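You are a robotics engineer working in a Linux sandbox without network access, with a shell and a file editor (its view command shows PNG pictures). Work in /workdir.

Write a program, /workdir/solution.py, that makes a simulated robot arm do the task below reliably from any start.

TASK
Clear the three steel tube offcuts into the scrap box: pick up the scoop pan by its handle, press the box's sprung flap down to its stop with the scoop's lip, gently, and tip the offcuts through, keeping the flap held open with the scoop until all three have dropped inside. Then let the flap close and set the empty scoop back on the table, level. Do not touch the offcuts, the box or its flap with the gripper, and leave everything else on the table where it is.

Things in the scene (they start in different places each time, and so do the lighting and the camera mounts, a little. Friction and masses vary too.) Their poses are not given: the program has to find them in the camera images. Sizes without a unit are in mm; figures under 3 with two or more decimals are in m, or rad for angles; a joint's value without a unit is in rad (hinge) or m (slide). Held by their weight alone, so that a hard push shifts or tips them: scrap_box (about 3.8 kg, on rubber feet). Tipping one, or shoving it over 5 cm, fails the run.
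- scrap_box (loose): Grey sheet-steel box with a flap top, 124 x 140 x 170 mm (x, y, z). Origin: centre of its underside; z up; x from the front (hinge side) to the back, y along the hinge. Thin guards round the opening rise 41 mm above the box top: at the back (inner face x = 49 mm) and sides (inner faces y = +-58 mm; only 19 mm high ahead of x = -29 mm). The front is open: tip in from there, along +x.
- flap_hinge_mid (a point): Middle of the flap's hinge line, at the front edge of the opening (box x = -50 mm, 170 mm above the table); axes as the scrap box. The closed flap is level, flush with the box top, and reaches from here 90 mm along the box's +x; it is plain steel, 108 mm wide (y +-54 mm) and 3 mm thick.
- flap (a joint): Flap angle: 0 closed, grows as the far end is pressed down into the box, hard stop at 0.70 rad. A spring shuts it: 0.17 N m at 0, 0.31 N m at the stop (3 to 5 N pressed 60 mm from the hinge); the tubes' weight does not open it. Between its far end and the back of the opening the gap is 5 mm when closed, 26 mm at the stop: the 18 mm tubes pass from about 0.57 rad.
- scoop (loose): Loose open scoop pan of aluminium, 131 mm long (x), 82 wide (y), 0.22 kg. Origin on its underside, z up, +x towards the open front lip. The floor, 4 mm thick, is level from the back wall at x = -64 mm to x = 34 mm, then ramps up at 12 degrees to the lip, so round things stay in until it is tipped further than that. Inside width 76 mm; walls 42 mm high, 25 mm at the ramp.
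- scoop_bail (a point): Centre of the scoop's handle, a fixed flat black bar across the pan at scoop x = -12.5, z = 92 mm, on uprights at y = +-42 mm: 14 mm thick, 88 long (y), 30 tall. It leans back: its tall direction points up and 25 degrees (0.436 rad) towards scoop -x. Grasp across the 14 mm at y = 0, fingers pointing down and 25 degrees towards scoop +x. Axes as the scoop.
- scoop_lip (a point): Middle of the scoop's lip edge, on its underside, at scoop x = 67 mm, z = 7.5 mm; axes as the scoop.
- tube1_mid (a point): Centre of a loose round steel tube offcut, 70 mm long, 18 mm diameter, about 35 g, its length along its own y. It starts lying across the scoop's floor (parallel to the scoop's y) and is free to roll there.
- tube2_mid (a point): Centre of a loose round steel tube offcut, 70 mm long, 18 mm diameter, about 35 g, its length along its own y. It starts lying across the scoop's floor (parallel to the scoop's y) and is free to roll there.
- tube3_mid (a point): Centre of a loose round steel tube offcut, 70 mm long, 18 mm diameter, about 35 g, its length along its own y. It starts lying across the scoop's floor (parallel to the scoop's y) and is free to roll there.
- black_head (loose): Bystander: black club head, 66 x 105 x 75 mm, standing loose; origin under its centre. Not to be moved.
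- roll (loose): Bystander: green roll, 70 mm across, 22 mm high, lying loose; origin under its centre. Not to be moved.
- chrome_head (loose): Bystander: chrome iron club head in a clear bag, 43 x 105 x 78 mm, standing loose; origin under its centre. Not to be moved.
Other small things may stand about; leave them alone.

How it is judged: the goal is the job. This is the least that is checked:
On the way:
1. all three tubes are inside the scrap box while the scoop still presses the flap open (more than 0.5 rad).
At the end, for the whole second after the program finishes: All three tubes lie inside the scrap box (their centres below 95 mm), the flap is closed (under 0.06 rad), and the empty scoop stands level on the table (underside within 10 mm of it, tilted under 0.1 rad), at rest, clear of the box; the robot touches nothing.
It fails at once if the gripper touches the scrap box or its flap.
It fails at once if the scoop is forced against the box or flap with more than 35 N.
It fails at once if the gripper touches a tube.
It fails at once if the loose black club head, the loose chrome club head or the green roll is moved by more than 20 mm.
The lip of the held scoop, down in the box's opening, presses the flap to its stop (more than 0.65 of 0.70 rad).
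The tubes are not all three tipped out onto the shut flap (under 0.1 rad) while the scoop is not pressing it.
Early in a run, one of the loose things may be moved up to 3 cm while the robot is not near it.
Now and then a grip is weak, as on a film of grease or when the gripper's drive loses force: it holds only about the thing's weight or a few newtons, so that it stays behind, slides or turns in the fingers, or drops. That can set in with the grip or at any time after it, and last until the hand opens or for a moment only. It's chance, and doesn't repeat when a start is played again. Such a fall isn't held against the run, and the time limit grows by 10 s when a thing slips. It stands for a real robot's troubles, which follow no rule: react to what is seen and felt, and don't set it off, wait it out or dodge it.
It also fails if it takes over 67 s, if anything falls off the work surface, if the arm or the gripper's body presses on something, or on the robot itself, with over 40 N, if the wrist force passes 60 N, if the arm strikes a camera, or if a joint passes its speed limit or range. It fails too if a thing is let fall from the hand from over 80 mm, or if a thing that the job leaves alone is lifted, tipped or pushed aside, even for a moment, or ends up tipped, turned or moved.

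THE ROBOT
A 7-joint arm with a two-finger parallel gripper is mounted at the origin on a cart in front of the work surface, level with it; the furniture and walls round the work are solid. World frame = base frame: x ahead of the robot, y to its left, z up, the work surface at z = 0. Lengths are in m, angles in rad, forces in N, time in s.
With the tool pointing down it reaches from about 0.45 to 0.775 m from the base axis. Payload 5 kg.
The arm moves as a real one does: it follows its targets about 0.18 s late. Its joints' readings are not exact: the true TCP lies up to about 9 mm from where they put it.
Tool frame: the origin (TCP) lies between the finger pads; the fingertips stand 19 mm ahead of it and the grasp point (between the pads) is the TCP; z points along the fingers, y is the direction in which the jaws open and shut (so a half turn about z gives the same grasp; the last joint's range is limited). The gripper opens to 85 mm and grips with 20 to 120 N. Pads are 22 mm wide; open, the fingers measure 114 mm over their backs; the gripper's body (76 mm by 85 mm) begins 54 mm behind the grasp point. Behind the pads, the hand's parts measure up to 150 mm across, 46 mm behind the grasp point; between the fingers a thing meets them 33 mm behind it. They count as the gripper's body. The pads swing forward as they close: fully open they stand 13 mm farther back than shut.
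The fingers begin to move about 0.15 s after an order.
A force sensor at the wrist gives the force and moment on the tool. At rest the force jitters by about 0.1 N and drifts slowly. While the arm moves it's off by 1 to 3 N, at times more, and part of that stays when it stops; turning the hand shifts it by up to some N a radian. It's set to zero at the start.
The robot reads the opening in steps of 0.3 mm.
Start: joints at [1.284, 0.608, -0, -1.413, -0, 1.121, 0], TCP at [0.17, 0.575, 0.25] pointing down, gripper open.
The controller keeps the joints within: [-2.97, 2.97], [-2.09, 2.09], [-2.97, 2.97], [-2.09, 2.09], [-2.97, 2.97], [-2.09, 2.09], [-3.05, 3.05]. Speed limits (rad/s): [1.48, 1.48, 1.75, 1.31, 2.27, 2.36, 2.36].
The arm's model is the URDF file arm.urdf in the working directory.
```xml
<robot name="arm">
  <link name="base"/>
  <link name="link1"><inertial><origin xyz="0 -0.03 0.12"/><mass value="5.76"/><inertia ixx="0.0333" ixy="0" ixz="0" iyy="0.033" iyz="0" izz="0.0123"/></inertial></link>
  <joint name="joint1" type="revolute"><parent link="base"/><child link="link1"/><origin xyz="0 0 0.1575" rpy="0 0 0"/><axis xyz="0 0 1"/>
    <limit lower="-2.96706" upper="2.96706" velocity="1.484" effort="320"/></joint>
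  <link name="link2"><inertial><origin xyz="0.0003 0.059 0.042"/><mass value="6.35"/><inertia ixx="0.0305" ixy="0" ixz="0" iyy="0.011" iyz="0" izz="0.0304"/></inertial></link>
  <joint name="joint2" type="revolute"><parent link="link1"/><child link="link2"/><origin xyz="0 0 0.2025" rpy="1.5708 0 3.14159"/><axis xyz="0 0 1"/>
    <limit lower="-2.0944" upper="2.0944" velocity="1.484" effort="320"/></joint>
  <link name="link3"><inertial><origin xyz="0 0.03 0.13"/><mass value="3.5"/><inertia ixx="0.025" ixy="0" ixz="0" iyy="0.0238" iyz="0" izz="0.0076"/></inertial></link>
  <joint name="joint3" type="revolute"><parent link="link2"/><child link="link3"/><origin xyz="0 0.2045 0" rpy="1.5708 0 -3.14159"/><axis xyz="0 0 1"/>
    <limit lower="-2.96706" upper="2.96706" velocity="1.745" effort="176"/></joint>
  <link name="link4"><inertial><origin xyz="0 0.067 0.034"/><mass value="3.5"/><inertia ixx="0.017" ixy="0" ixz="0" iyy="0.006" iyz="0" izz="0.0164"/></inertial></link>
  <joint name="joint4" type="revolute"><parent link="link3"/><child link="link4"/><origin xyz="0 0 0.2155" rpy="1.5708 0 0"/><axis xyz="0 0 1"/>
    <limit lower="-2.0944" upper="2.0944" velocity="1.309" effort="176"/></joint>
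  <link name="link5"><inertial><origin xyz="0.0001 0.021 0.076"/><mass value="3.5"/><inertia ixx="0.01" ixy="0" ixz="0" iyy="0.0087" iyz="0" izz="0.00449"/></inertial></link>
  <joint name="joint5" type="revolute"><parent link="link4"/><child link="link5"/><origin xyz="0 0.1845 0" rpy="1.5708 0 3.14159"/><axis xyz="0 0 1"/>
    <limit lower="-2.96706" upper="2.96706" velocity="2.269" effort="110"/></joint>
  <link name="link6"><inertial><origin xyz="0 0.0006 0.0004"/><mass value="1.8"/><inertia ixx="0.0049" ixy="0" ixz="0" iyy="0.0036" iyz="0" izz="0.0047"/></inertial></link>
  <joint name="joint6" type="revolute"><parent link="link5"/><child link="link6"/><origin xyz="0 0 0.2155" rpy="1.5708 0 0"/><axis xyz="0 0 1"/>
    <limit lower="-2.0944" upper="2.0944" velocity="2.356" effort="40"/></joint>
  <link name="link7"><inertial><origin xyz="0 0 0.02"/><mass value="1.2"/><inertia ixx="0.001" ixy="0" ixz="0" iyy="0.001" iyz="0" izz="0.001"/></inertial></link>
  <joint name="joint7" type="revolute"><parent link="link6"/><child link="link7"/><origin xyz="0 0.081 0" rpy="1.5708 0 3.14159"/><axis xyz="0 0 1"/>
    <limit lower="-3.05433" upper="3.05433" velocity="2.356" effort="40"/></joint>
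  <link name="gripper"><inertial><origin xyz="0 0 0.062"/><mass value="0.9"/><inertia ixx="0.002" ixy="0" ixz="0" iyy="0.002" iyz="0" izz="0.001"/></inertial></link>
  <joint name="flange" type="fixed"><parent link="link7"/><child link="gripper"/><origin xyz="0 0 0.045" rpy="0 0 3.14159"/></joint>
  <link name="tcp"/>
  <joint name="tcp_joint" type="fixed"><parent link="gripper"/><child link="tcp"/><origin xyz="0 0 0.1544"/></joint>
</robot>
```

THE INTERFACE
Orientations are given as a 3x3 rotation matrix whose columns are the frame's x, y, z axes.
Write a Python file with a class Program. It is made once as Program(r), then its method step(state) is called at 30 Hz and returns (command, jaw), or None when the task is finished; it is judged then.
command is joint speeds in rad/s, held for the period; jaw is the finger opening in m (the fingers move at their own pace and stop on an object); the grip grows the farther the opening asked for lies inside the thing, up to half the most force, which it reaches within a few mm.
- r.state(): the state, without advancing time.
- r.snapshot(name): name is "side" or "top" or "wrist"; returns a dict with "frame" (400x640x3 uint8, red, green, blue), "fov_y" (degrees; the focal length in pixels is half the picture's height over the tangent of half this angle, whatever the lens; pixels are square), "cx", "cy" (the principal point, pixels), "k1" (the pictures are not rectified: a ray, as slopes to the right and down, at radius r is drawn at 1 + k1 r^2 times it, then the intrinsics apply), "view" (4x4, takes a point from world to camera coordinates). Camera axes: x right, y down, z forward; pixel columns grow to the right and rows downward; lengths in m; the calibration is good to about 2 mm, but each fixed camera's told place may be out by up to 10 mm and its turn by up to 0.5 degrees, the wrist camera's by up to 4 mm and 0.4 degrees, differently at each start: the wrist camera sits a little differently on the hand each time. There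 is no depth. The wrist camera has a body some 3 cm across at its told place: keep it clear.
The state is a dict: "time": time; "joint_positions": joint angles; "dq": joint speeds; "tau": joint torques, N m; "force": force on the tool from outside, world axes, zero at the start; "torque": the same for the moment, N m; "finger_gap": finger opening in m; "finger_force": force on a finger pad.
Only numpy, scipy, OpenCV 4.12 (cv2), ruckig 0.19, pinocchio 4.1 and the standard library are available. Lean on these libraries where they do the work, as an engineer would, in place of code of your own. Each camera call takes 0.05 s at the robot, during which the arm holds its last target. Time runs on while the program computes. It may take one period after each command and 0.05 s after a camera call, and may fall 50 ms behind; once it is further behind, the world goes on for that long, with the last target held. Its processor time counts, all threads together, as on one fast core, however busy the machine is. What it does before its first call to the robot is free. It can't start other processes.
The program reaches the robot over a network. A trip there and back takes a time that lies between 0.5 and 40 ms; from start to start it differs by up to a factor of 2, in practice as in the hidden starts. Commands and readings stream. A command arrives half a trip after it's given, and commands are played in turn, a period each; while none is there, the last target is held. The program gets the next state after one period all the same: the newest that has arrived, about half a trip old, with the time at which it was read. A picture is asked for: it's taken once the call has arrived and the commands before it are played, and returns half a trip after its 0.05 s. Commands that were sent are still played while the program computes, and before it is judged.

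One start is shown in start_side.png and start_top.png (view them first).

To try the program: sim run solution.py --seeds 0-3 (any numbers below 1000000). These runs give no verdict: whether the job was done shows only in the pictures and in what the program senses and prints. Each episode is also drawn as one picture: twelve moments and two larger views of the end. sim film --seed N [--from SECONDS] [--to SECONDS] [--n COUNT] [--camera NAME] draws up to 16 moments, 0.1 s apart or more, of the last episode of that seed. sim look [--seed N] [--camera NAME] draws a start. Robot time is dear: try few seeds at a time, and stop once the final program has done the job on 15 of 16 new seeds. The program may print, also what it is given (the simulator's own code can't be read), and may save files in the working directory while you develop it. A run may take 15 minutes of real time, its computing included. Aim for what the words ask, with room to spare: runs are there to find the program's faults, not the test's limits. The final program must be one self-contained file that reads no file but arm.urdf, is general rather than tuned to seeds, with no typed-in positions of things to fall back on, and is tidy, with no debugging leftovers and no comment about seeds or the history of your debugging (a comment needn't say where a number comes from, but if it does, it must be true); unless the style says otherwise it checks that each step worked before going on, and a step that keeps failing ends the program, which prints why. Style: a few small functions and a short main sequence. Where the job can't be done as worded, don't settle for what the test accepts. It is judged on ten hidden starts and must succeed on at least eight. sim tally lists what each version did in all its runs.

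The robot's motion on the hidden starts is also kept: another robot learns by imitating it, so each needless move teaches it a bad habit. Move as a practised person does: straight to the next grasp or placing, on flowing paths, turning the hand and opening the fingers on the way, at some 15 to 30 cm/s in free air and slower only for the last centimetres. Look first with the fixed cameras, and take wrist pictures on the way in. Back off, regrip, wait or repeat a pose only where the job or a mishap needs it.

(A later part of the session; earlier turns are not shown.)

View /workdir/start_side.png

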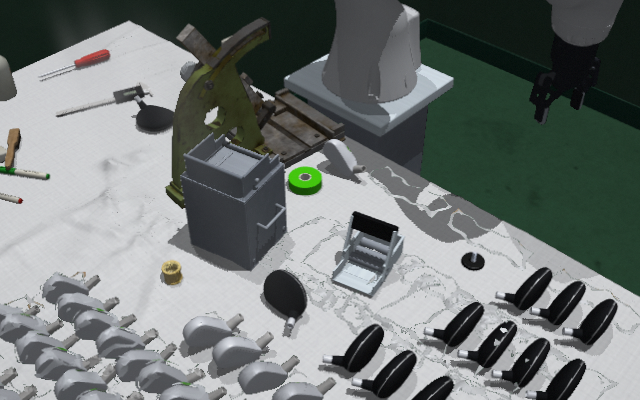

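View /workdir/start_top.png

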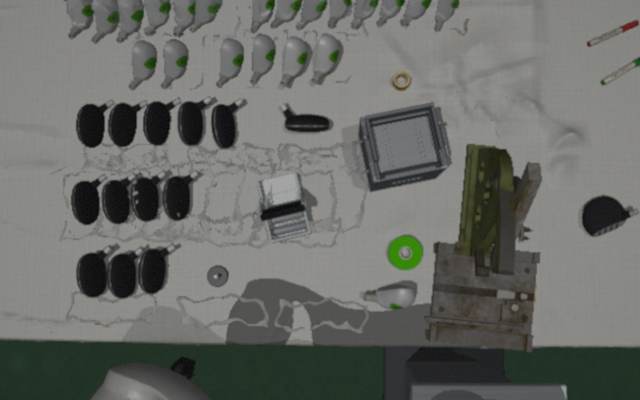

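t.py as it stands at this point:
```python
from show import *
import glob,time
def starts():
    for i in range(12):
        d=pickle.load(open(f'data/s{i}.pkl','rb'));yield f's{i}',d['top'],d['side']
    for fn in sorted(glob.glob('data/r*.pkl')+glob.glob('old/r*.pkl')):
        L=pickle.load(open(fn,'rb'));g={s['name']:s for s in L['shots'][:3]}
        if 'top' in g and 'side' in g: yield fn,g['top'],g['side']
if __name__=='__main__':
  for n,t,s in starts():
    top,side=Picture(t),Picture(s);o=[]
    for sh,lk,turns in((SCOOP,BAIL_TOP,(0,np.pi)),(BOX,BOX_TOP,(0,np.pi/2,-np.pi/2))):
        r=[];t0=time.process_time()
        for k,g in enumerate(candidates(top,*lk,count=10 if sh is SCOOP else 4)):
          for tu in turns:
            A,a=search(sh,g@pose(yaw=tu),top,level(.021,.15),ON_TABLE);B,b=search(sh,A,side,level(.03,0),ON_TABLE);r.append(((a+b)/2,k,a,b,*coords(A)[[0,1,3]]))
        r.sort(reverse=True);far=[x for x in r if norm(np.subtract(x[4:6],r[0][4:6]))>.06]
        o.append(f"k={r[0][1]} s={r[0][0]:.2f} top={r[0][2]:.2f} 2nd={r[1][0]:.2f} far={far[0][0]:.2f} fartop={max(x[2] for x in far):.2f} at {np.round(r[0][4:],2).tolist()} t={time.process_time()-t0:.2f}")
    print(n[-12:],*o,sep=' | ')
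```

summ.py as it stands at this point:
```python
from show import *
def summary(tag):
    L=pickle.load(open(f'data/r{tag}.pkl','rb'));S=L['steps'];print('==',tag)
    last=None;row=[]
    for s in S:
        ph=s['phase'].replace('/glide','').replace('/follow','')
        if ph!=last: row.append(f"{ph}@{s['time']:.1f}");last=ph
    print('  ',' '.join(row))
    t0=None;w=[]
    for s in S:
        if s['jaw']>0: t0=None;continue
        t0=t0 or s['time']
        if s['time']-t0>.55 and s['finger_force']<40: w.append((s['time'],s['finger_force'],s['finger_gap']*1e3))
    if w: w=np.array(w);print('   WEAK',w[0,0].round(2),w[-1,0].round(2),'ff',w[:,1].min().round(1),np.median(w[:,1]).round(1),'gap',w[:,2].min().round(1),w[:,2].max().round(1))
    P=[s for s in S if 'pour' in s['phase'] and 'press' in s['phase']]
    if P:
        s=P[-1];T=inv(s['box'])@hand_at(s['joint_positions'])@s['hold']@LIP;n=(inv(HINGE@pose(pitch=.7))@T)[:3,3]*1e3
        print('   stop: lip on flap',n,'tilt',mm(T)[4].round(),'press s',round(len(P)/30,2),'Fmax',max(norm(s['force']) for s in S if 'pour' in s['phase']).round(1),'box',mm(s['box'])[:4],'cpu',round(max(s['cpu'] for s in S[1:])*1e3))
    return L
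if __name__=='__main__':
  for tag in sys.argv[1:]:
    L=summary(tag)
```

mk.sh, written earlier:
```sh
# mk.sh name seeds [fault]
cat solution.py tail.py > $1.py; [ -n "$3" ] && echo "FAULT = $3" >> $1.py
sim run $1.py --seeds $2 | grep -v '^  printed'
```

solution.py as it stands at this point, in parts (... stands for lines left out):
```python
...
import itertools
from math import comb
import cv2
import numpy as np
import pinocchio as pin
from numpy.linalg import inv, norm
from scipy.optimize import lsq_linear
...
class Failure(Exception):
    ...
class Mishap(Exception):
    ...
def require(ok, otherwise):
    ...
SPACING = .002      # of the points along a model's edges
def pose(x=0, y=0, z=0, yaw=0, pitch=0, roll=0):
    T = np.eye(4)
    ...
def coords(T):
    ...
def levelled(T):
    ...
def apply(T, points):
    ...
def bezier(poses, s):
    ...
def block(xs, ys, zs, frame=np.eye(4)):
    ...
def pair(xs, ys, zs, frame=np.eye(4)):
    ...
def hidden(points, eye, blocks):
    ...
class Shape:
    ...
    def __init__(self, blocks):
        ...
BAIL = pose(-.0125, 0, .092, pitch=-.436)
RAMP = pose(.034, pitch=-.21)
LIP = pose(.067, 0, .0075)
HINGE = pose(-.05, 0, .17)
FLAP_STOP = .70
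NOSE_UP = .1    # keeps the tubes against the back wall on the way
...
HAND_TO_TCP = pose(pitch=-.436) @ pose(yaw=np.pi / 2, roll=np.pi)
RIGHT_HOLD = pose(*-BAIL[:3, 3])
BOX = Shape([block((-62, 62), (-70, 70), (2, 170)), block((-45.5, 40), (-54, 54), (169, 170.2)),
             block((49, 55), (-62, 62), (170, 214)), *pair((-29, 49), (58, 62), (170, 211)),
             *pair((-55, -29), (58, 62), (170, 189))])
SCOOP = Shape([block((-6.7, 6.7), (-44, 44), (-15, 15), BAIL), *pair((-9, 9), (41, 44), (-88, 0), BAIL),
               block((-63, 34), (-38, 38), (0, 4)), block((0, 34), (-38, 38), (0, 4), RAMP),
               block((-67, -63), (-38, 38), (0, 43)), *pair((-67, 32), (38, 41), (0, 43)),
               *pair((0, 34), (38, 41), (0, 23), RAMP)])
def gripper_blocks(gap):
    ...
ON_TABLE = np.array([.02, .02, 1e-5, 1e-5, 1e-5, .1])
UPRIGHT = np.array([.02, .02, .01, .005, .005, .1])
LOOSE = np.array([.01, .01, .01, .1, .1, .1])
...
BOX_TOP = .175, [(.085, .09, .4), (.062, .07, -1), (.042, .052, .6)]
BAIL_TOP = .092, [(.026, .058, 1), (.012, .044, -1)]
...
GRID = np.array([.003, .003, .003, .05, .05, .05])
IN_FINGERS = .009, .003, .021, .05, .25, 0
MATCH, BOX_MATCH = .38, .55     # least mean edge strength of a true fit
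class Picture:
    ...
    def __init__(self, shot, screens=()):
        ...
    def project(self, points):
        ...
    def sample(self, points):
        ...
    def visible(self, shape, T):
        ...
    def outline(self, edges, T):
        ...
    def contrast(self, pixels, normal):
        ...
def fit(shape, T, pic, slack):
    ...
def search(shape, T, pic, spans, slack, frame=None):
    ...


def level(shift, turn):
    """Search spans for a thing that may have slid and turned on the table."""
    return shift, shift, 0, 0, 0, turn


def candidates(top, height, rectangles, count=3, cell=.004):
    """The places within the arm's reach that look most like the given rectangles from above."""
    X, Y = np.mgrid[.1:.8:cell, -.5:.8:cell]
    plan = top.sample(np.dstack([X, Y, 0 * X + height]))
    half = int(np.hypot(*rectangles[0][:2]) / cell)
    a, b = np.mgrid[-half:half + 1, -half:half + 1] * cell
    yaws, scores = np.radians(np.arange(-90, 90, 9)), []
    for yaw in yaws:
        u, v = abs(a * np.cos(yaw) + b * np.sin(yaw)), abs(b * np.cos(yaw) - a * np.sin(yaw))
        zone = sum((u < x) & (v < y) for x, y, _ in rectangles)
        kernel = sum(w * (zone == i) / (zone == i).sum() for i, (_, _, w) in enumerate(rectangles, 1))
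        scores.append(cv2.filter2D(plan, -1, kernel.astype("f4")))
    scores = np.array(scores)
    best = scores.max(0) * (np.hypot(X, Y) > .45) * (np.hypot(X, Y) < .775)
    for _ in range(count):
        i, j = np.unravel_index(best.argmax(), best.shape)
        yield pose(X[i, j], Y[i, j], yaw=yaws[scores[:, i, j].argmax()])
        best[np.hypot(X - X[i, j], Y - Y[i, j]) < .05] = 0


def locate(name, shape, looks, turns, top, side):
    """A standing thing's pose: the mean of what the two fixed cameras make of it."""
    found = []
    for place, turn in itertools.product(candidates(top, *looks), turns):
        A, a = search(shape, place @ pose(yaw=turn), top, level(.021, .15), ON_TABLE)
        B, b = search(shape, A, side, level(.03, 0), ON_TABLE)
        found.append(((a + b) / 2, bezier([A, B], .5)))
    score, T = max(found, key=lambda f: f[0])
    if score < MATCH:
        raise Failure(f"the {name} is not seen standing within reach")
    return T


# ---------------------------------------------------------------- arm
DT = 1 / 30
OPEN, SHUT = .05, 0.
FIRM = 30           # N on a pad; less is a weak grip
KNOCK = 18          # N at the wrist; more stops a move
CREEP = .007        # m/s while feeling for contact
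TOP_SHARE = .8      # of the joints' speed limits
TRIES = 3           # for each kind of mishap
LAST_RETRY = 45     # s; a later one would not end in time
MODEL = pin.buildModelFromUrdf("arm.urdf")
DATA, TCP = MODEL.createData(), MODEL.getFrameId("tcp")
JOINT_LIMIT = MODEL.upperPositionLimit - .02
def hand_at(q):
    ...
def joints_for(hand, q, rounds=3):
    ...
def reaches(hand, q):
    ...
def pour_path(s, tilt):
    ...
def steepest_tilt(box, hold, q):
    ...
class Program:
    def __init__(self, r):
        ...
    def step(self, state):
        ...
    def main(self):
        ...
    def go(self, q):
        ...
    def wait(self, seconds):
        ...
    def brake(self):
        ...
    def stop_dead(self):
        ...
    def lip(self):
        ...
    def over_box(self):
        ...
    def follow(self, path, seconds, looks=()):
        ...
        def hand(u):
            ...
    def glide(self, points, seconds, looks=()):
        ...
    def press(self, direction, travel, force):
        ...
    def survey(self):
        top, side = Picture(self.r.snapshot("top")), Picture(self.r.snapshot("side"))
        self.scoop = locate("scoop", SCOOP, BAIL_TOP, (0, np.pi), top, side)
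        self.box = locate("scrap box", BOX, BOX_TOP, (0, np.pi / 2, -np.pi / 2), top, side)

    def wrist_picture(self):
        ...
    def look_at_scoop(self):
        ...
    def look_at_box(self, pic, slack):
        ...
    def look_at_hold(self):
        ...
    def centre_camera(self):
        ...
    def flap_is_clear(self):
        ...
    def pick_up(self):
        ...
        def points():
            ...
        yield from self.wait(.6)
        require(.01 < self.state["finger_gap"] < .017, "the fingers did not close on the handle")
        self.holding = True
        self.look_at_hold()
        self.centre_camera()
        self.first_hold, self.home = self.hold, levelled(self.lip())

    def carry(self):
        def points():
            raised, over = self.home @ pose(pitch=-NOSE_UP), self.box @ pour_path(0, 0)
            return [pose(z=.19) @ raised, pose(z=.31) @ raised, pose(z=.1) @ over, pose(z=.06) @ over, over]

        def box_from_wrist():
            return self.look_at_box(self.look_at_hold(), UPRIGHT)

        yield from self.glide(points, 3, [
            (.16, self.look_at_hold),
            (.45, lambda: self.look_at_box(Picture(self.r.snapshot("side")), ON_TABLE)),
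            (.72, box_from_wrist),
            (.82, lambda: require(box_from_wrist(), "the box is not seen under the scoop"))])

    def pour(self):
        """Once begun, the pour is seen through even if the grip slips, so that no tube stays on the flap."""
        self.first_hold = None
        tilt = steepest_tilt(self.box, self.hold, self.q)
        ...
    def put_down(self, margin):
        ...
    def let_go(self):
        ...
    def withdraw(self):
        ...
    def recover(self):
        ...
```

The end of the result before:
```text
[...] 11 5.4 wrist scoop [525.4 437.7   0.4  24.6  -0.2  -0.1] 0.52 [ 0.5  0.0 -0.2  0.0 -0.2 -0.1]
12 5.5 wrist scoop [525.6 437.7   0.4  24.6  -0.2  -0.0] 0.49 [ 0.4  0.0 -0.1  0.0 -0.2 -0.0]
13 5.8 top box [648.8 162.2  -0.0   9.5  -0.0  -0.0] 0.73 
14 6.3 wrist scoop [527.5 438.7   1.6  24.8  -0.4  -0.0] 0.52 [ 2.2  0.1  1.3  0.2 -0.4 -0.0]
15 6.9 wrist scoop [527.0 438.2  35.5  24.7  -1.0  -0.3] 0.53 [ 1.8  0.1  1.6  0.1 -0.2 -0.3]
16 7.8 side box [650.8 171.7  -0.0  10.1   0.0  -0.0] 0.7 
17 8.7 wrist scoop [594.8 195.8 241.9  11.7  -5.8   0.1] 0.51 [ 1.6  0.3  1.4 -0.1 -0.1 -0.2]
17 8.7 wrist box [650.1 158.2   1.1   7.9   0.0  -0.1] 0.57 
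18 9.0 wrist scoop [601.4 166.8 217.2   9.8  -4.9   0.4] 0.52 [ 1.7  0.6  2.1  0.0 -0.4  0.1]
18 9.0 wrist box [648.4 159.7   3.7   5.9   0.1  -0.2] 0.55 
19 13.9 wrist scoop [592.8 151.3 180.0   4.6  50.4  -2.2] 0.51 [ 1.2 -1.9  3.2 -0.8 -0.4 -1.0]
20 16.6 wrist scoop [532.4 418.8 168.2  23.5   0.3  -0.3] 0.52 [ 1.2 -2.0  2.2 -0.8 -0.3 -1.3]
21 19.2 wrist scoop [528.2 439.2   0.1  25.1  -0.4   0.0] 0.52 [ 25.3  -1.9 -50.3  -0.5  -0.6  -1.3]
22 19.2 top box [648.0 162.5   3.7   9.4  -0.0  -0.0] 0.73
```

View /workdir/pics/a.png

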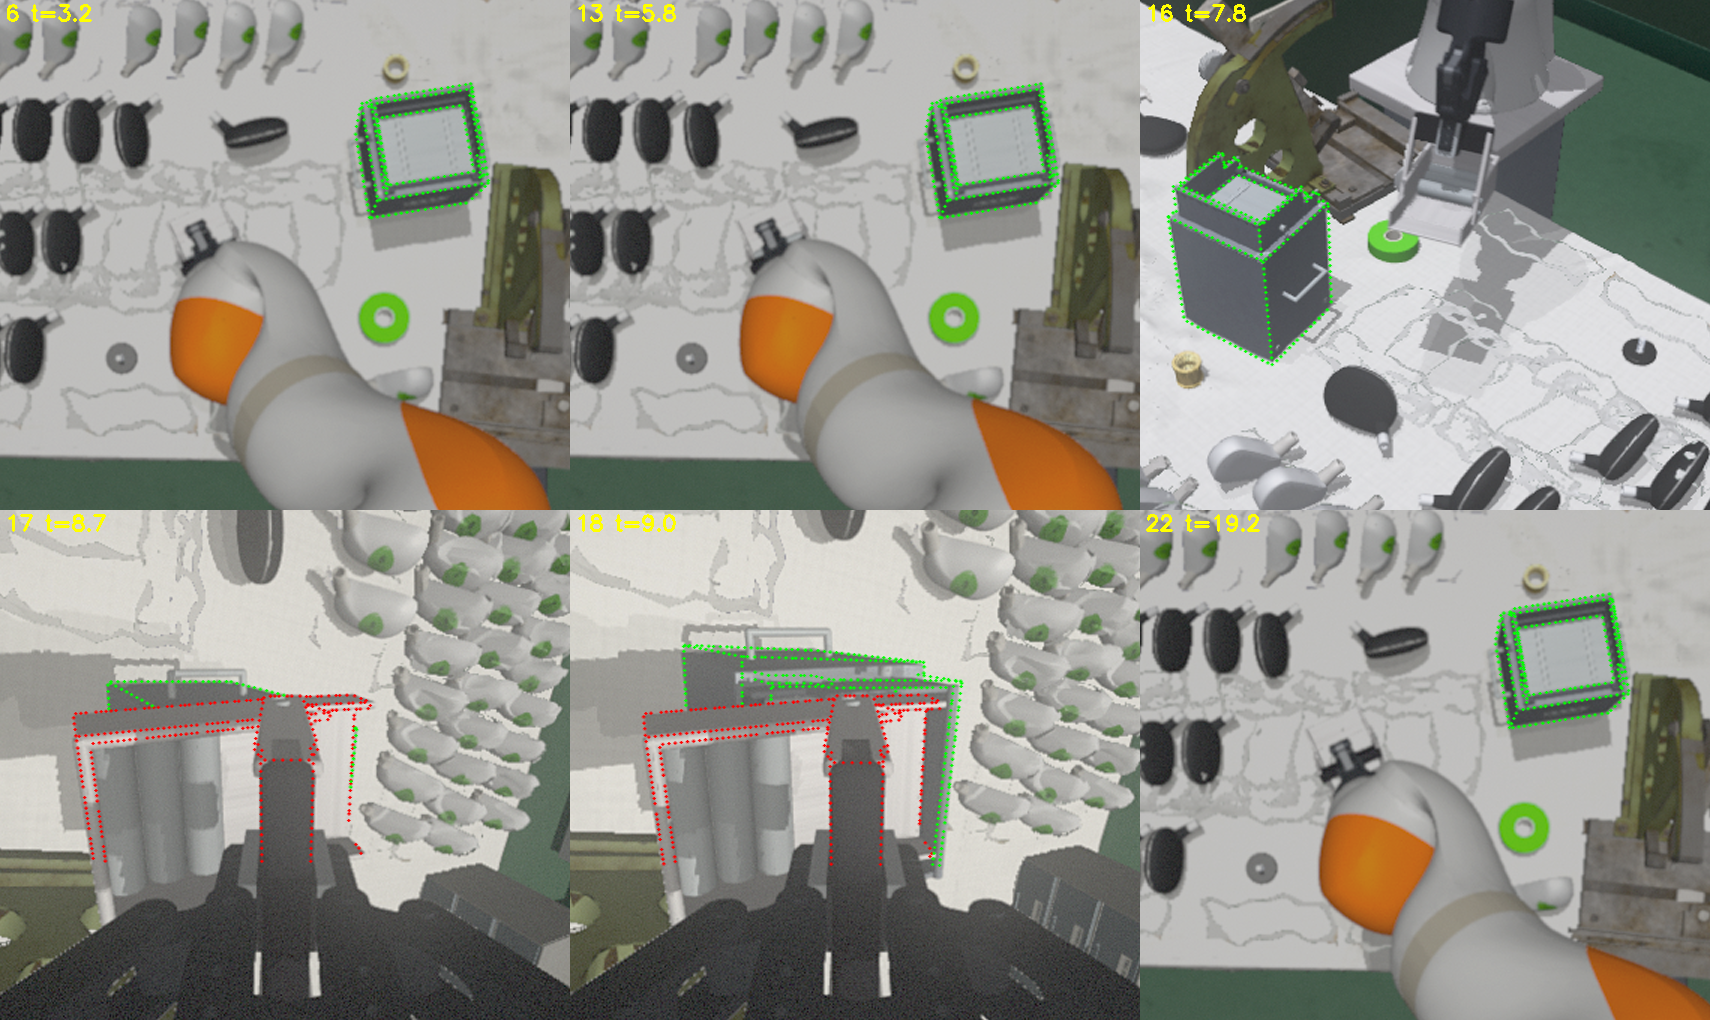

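```bash
cd /workdir && cp solution.py o3 && python - <<'E'
s=open('solution.py').read()
def rep(a,b):
    global s
    assert s.count(a)==1,a
    s=s.replace(a,b)
rep("count=3, cell","count=15, cell")
rep('''    """The places within the arm's reach that look most like the given rectangles from above."""''','''    """The places within the arm's reach that look most like the given rectangles from above, best first."""''')
rep('''def locate(name, shape, looks, turns, top, side):
    """A standing thing's pose: the mean of what the two fixed cameras make of it."""
    found = []
    for place, turn in itertools.product(candidates(top, *looks), turns):
        A, a = search(shape, place @ pose(yaw=turn), top, level(.021, .15), ON_TABLE)
        B, b = search(shape, A, side, level(.03, 0), ON_TABLE)
        found.append(((a + b) / 2, bezier([A, B], .5)))
    score, T = max(found, key=lambda f: f[0])
''','''def locate(name, shape, looks, turns, sure, top, side):
    """A standing thing's pose: the mean of what the two fixed cameras make of it. A `sure` match ends the search."""
    found = []
    for place in candidates(top, *looks):
        for turn in turns:
            A, a = search(shape, place @ pose(yaw=turn), top, level(.021, .15), ON_TABLE)
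            B, b = search(shape, A, side, level(.03, 0), ON_TABLE)
            found.append(((a + b) / 2, bezier([A, B], .5)))
        score, T = max(found, key=lambda f: f[0])
        if score > sure:
            break
''')
rep("(0, np.pi), top, side)","(0, np.pi), .56, top, side)")
rep("-np.pi / 2), top, side)","-np.pi / 2), .65, top, side)")
rep('''    def carry(self):
        def points():
            raised, over = self.home @ pose(pitch=-NOSE_UP), self.box @ pour_path(0, 0)
            return [pose(z=.19) @ raised, pose(z=.31) @ raised, pose(z=.1) @ over, pose(z=.06) @ over, over]
''','''    def carry(self):
        """The scoop hides the box until it is right above it, so it lines up high over the guards, then sinks."""
        def points():
            raised, over = self.home @ pose(pitch=-NOSE_UP), self.box @ pour_path(0, 0)
            return [pose(z=z) @ raised for z in (.19, .31)] + [pose(z=z) @ over for z in (.13, .1, .07, 0)]
''')
rep('''points, 3, [
            (.16, self.look_at_hold),
            (.45, lambda: self.look_at_box(Picture(self.r.snapshot("side")), ON_TABLE)),
            (.72, box_from_wrist),
            (.82, lambda: require(box_from_wrist(), "the box is not seen under the scoop"))])''','''points, 3.2, [
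            (.15, self.look_at_hold),
            (.4, lambda: self.look_at_box(Picture(self.r.snapshot("side")), ON_TABLE)),
            (.7, lambda: require(box_from_wrist() or box_from_wrist(), "the box is not seen under the scoop")),
            (.82, box_from_wrist)])''')
open('solution.py','w').write(s)
E
cat > t6.py <<'E'
from t import *
W=[];TT=[]
for n,t,s in starts():
    top,side=Picture(t),Picture(s);t0=time.process_time()
    a=locate('s',SCOOP,BAIL_TOP,(0,np.pi),.56,top,side);b=locate('b',BOX,BOX_TOP,(0,np.pi/2,-np.pi/2),.65,top,side);TT.append(time.process_time()-t0)
    A=locate('s',SCOOP,BAIL_TOP,(0,np.pi),2,top,side);B=locate('b',BOX,BOX_TOP,(0,np.pi/2,-np.pi/2),2,top,side)
    W.append([*abs(mm(inv(A)@a))[[0,1,3]],*abs(mm(inv(B)@b))[[0,1,3]],abs(mm(a)[3]),abs(mm(b)[3]),norm((a-b)[:2,3])*-1e3])
print(np.max(W,0),np.percentile(TT,[0,50,90,100])*1e3)
E
python t6.py; sh mk.sh d0 2001,2006,10
```

```text
[   0.0    0.0    0.0    0.0    0.0    0.0   27.6   15.2 -208.9] [ 226.0  255.8 1271.0 1785.3]
seed 2001: ran (17.06 s, 0.23 s of it while the program computed)
  peaks (forces smoothed over 0.04 s; joint_speed as a share of its limit): {'wrist_N': 12.23, 'joint_speed': 0.74}
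    log 97615263
seed 2006: ran (17.4 s, 0.51 s of it while the program computed)
  peaks (forces smoothed over 0.04 s; joint_speed as a share of its limit): {'wrist_N': 11.21, 'joint_speed': 0.73}
    log 89446153
seed 10: ran (17.43 s, 0.82 s of it while the program computed)
  peaks (forces smoothed over 0.04 s; joint_speed as a share of its limit): {'wrist_N': 11.52, 'joint_speed': 0.77}
    log 30644343
seed 10 drawn, picture: /workdir/pics/film_77_10.png
seed 2001 drawn, picture: /workdir/pics/film_77_2001.png
seed 2006 drawn, picture: /workdir/pics/film_77_2006.png
3 run
```

```bash
cd /workdir && python summ.py 97615263 89446153 30644343; python show.py 97615263 5.5 8 3; for t in 89446153 30644343; do python show.py $t | grep box; done
```

View /workdir/pics/film_77_2006.png

```text
== 97615263
   pick_up/go@0.1 pick_up/wait/go@3.0 carry/go@3.6 pour/go@7.1 pour/press/go@9.4 pour/press/stop_dead/go@10.3 pour/wait/go@10.3 put_down/go@10.6 put_down/press/go@14.1 put_down/press/stop_dead/go@14.7 put_down/let_go/wait/go@14.7 withdraw/go@15.1 @15.7
   stop: lip on flap [59.3 -0.0 -4.5] tilt 55.0 press s 0.93 Fmax 10.3 box [606.3 154.1   3.2  14.1] cpu 67
== 89446153
   pick_up/go@0.1 pick_up/wait/go@3.3 carry/go@3.9 pour/go@7.4 pour/press/go@9.6 pour/press/stop_dead/go@10.6 pour/wait/go@10.6 put_down/go@10.9 put_down/press/go@14.5 put_down/press/stop_dead/go@15.0 put_down/let_go/wait/go@15.1 withdraw/go@15.4 @16.0
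   stop: lip on flap [59.3  0.0 -4.8] tilt 55.0 press s 0.97 Fmax 10.5 box [612.2 151.6   3.6  -2.9] cpu 66
== 30644343
   pick_up/go@0.1 pick_up/wait/go@3.7 carry/go@4.3 pour/go@7.8 pour/press/go@10.1 pour/press/stop_dead/go@11.0 pour/wait/go@11.1 put_down/go@11.4 put_down/press/go@14.9 put_down/press/stop_dead/go@15.1 put_down/let_go/wait/go@15.1 withdraw/go@15.4 @16.0
   WEAK 4.59 4.59 ff 29.3 29.3 gap 13.7 13.7
   stop: lip on flap [59.0 -0.0 -5.0] tilt 54.0 press s 1.0 Fmax 9.1 box [641.5 121.4   0.9  -8.7] cpu 61
3 1.5 wrist scoop [494.8 394.0  -6.3  18.4  -0.2  -0.0] 0.59 [ 166.2  -73.6 -123.6   10.9   -7.2   -1.5]
4 2.0 wrist scoop [494.2 394.9  -5.7  18.0  -0.3  -0.0] 0.64 [ 68.6 -23.6 -97.6   2.4  -2.1  -0.1]
5 2.5 wrist scoop [492.5 395.6  -3.2  17.9  -0.4  -0.0] 0.61 [ 23.7  -1.1 -47.1   0.0  -0.6  -0.0]
6 3.6 wrist scoop [489.3 394.9   0.4  17.7  -0.4  -0.4] 0.56 [-3.8  0.2  3.3 -0.2 -0.4 -0.5]
7 4.2 wrist scoop [490.7 394.7  34.8  17.6  -1.0  -0.5] 0.58 [-4.4  0.1  3.3 -0.3 -0.1 -0.6]
8 5.0 side box [594.0 172.9  -0.0  14.9  -0.0   0.0] 0.72 
9 6.1 wrist scoop [550.9 176.0 259.5  15.0  -5.7   0.0] 0.58 [-4.2  0.1  3.0 -0.3 -0.1 -0.6]
9 6.1 wrist box [606.8 154.3   2.9  14.0   0.0   0.1] 0.72 
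10 6.5 wrist scoop [560.8 154.2 227.8  14.5  -5.8  -0.0] 0.62 [-4.2  0.2  3.4 -0.3 -0.2 -0.6]
10 6.5 wrist box [606.3 154.1   3.2  14.1  -0.2   0.1] 0.75 
11 10.6 wrist scoop [556.5 140.0 181.8  13.1  54.6  -1.0] 0.58 [-3.9 -1.4  3.4 -0.8 -0.5 -0.8]
12 13.3 wrist scoop [493.2 387.2 131.2  17.6   0.4  -0.9] 0.64 [-4.4 -1.7  3.5 -0.7 -0.2 -1.7]
13 15.7 wrist scoop [492.0 395.3  -0.6  17.7  -0.3  -0.0] 0.61 [ 19.4  -2.2 -49.2  -0.7  -0.4  -1.7]
14 15.7 top box [597.0 170.6   3.2  15.3  -0.0  -0.0] 0.79 
5.51 carry/glide/follow/go  [ 23.3  97.0 286.9   1.2  -5.5  -0.0] F [-0.3 -0.5 -2.7] M [-29.4  83.9   0.1] gap 13.4 ff 58 cpu 0
5.61 carry/glide/follow/go  [ 23.9  77.0 290.3   0.9  -5.6  -0.0] F [-1.2 -0.1 -2.2] M [-32.1  83.3  -1.4] gap 13.4 ff 58 cpu 0
5.71 carry/glide/follow/go  [ 24.3  58.6 290.9   0.7  -5.6  -0.0] F [-1.2  0.0 -3.1] M [-32.8  82.0  -2.4] gap 13.4 ff 58 cpu 1
5.81 carry/glide/follow/go  [ 24.6  42.6 288.8   0.5  -5.6   0.0] F [ 0.7 -0.9 -3.7] M [-34.0  85.3  -1.9] gap 13.4 ff 58 cpu 0
5.91 carry/glide/follow/go  [ 24.7  29.6 284.6   0.4  -5.7   0.0] F [-0.2 -1.8 -3.0] M [-33.4  85.0  -4.5] gap 13.4 ff 58 cpu 0
6.01 carry/glide/follow/go  [ 24.8  19.4 278.6   0.2  -5.7   0.0] F [ 1.0 -1.7 -3.5] M [-33.7  85.7  -0.7] gap 13.4 ff 58 cpu 1
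6.16 carry/glide/follow/go  [ 17.0  30.8 264.2   1.0  -5.7   0.0] F [ 1.3 -1.1 -4.6] M [-33.9  88.2  -3.2] gap 13.4 ff 58 cpu 0
6.26 carry/glide/follow/go  [ 17.1  27.2 258.3   0.9  -5.7   0.0] F [-0.2  0.6 -3.0] M [-24.8  90.7   2.6] gap 13.4 ff 58 cpu 1
6.36 carry/glide/follow/go  [ 18.2  22.1 252.0   0.8  -5.7   0.0] F [-0.8 -0.6 -3.1] M [-26.8  89.1   0.1] gap 13.4 ff 58 cpu 0
6.46 carry/glide/follow/go  [ 20.1  15.4 244.3   0.6  -5.7   0.0] F [ 0.1 -0.9 -3.4] M [-29.8  87.0  -1.9] gap 13.4 ff 58 cpu 0
6.61 carry/glide/follow/go  [ 22.9   7.5 231.8   0.3  -5.8  -0.0] F [ 1.3 -0.5 -4.6] M [-34.4  88.7  -1.8] gap 13.4 ff 58 cpu 0
6.71 carry/glide/follow/go  [ 23.8   4.7 225.2   0.1  -5.8  -0.0] F [ 0.9 -0.0 -3.0] M [-28.9  85.7  -1.2] gap 13.4 ff 58 cpu 0
6.81 carry/glide/follow/go  [ 24.3   2.8 218.1   0.1  -5.8  -0.0] F [ 1.1 -0.9 -3.3] M [-27.8  87.8  -0.8] gap 13.4 ff 58 cpu 0
6.91 carry/glide/follow/go  [ 24.6   1.5 210.7   0.0  -5.7  -0.0] F [ 0.6 -1.0 -3.4] M [-28.6  86.6  -0.3] gap 13.4 ff 58 cpu 1
7.01 carry/glide/follow/go  [ 24.7   0.9 204.2   0.0  -5.7  -0.0] F [-0.3 -0.1 -3.7] M [-28.7  87.3  -1.3] gap 13.4 ff 58 cpu 0
7.11 carry/glide/follow/go  [ 24.7   0.4 199.1   0.0  -5.7  -0.0] F [ 0.6 -0.7 -4.0] M [-27.6  89.9  -0.0] gap 13.4 ff 58 cpu 0
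7.21 pour/follow/go         [ 24.7   0.3 195.9   0.0  -5.7   0.0] F [ 0.3  0.2 -3.9] M [-29.1  90.0   1.1] gap 13.4 ff 58 cpu 0
7.31 pour/follow/go         [ 24.6   0.1 194.3   0.0  -5.6  -0.0] F [ 0.2 -0.4 -4.0] M [-27.5  90.2  -0.7] gap 13.4 ff 58 cpu 1
7.41 pour/follow/go         [ 24.7   0.1 192.9   0.0  -5.1   0.0] F [-0.4 -0.2 -4.0] M [-27.6  87.7   1.5] gap 13.4 ff 58 cpu 0
7.51 pour/follow/go         [ 24.8   0.1 190.9   0.0  -4.0   0.0] F [-0.0 -0.0 -4.0] M [-28.4  83.9   0.0] gap 13.4 ff 58 cpu 0
7.61 pour/follow/go         [ 24.9   0.1 188.2   0.0  -2.4   0.0] F [-0.4 -0.4 -2.8] M [-23.9  80.4   0.2] gap 13.4 ff 58 cpu 0
7.71 pour/follow/go         [ 25.0   0.1 184.7   0.0  -0.2   0.0] F [-0.4 -0.5 -3.5] M [-23.8  72.0   0.2] gap 13.4 ff 58 cpu 0
7.81 pour/follow/go         [ 24.8   0.1 180.7   0.0   2.4   0.0] F [-0.6 -0.6 -3.0] M [-21.4  63.8   2.4] gap 13.4 ff 58 cpu 0
7.91 pour/follow/go         [ 24.4   0.1 176.3   0.0   5.5   0.0] F [ 0.3 -0.6 -3.6] M [-19.5  54.0  -1.6] gap 13.4 ff 58 cpu 0
8 5.3 side box [607.4 161.7  -0.0  -2.9  -0.0  -0.0] 0.71 
9 6.3 wrist box [611.9 151.5   3.1  -3.0  -0.1   0.2] 0.7 
10 6.7 wrist box [612.2 151.6   3.6  -2.9  -0.2   0.3] 0.8 
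14 16.0 top box [617.5 155.1   3.6  -2.4  -0.0  -0.0] 0.76 
9 5.7 side box [635.1 137.2  -0.0  -8.8  -0.0  -0.0] 0.66 
10 6.8 wrist box [641.5 121.4   1.7  -8.8  -0.1   0.2] 0.68 
11 7.2 wrist box [641.5 121.4   0.9  -8.7  -0.2   0.4] 0.71 
15 16.0 top box [631.5 129.5   0.9  -8.4  -0.0  -0.0] 0.77
```

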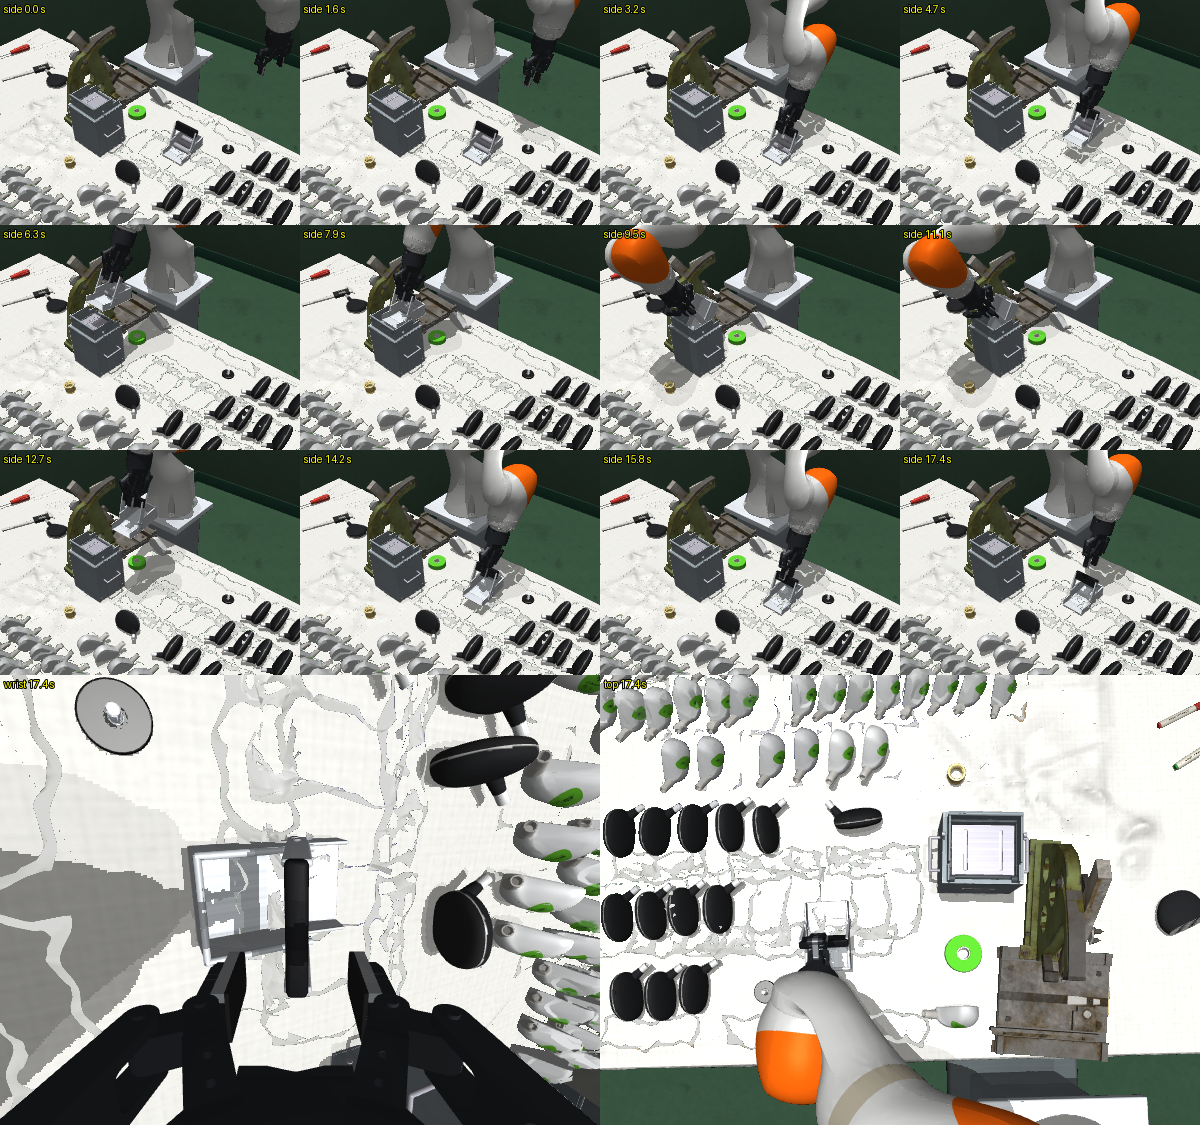

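```bash
cd /workdir && sim run solution.py --seeds 3000-3007 | tee out.txt
```

```text
seed 3000: ran (31.73 s, 0.23 s of it while the program computed)
  peaks (forces smoothed over 0.04 s; joint_speed as a share of its limit): {'wrist_N': 8.67, 'joint_speed': 0.64}
  printed:
    At 15.8 s: the flap is not shut and clear
seed 3001: ran (17.17 s, 0.23 s of it while the program computed)
  peaks (forces smoothed over 0.04 s; joint_speed as a share of its limit): {'wrist_N': 11.45, 'joint_speed': 0.79}
seed 3002: ran (16.92 s, 0.23 s of it while the program computed)
  peaks (forces smoothed over 0.04 s; joint_speed as a share of its limit): {'wrist_N': 10.37, 'joint_speed': 0.62}
seed 3003: ran (17.1 s, 0.23 s of it while the program computed)
  peaks (forces smoothed over 0.04 s; joint_speed as a share of its limit): {'wrist_N': 9.13, 'joint_speed': 0.71}
seed 3004: ran (17.12 s, 0.82 s of it while the program computed)
  peaks (forces smoothed over 0.04 s; joint_speed as a share of its limit): {'wrist_N': 11.2, 'joint_speed': 0.8}
seed 3005: ran (16.8 s, 0.22 s of it while the program computed)
  peaks (forces smoothed over 0.04 s; joint_speed as a share of its limit): {'wrist_N': 9.99, 'joint_speed': 0.7}
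seed 3006: ran (17.59 s, 0.21 s of it while the program computed)
  peaks (forces smoothed over 0.04 s; joint_speed as a share of its limit): {'wrist_N': 9.54, 'joint_speed': 0.62}
seed 3007: ran (16.32 s, 0.22 s of it while the program computed)
  peaks (forces smoothed over 0.04 s; joint_speed as a share of its limit): {'wrist_N': 9.18, 'joint_speed': 0.77}
seed 3000 drawn, picture: /workdir/pics/film_85_3000.png
seed 3001 drawn, picture: /workdir/pics/film_85_3001.png
seed 3002 drawn, picture: /workdir/pics/film_85_3002.png
seed 3003 drawn, picture: /workdir/pics/film_85_3003.png
seed 3004 drawn, picture: /workdir/pics/film_85_3004.png
seed 3005 drawn, picture: /workdir/pics/film_85_3005.png
seed 3006 drawn, picture: /workdir/pics/film_85_3006.png
seed 3007 drawn, picture: /workdir/pics/film_85_3007.png
8 run
```

View /workdir/pics/film_85_3000.png

```bash
cd /workdir && sim film --seed 3000 --from 7.5 --to 16.5 --n 16 --camera top; sim film --seed 3000 --from 7.6 --to 10.6 --n 16 --camera wrist
```

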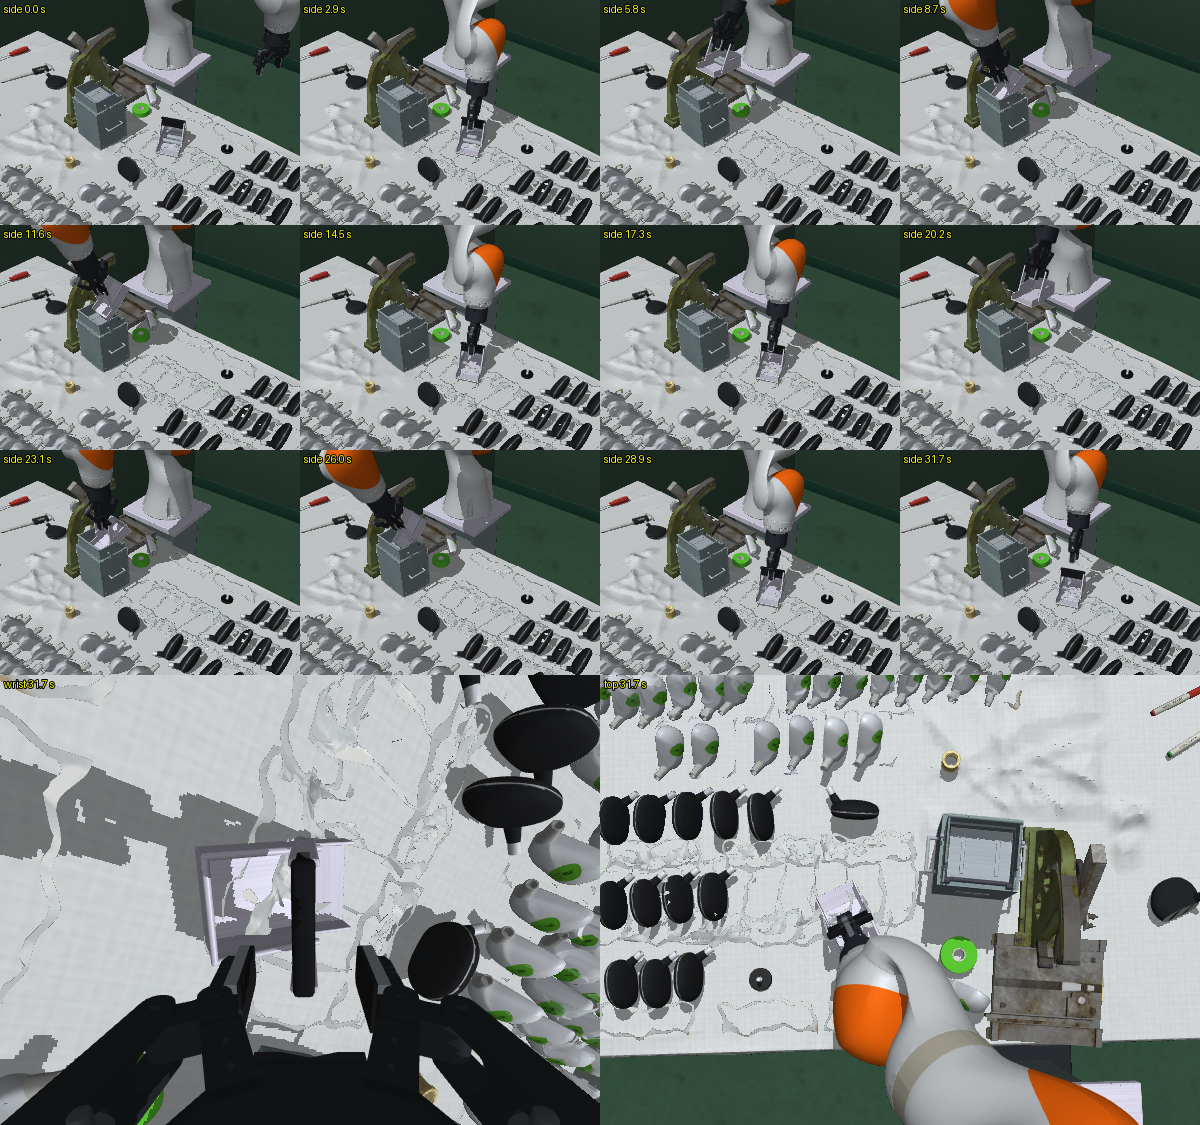

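```text
picture: /workdir/pics/part_4_3000.png
picture: /workdir/pics/part_5_3000.png
```

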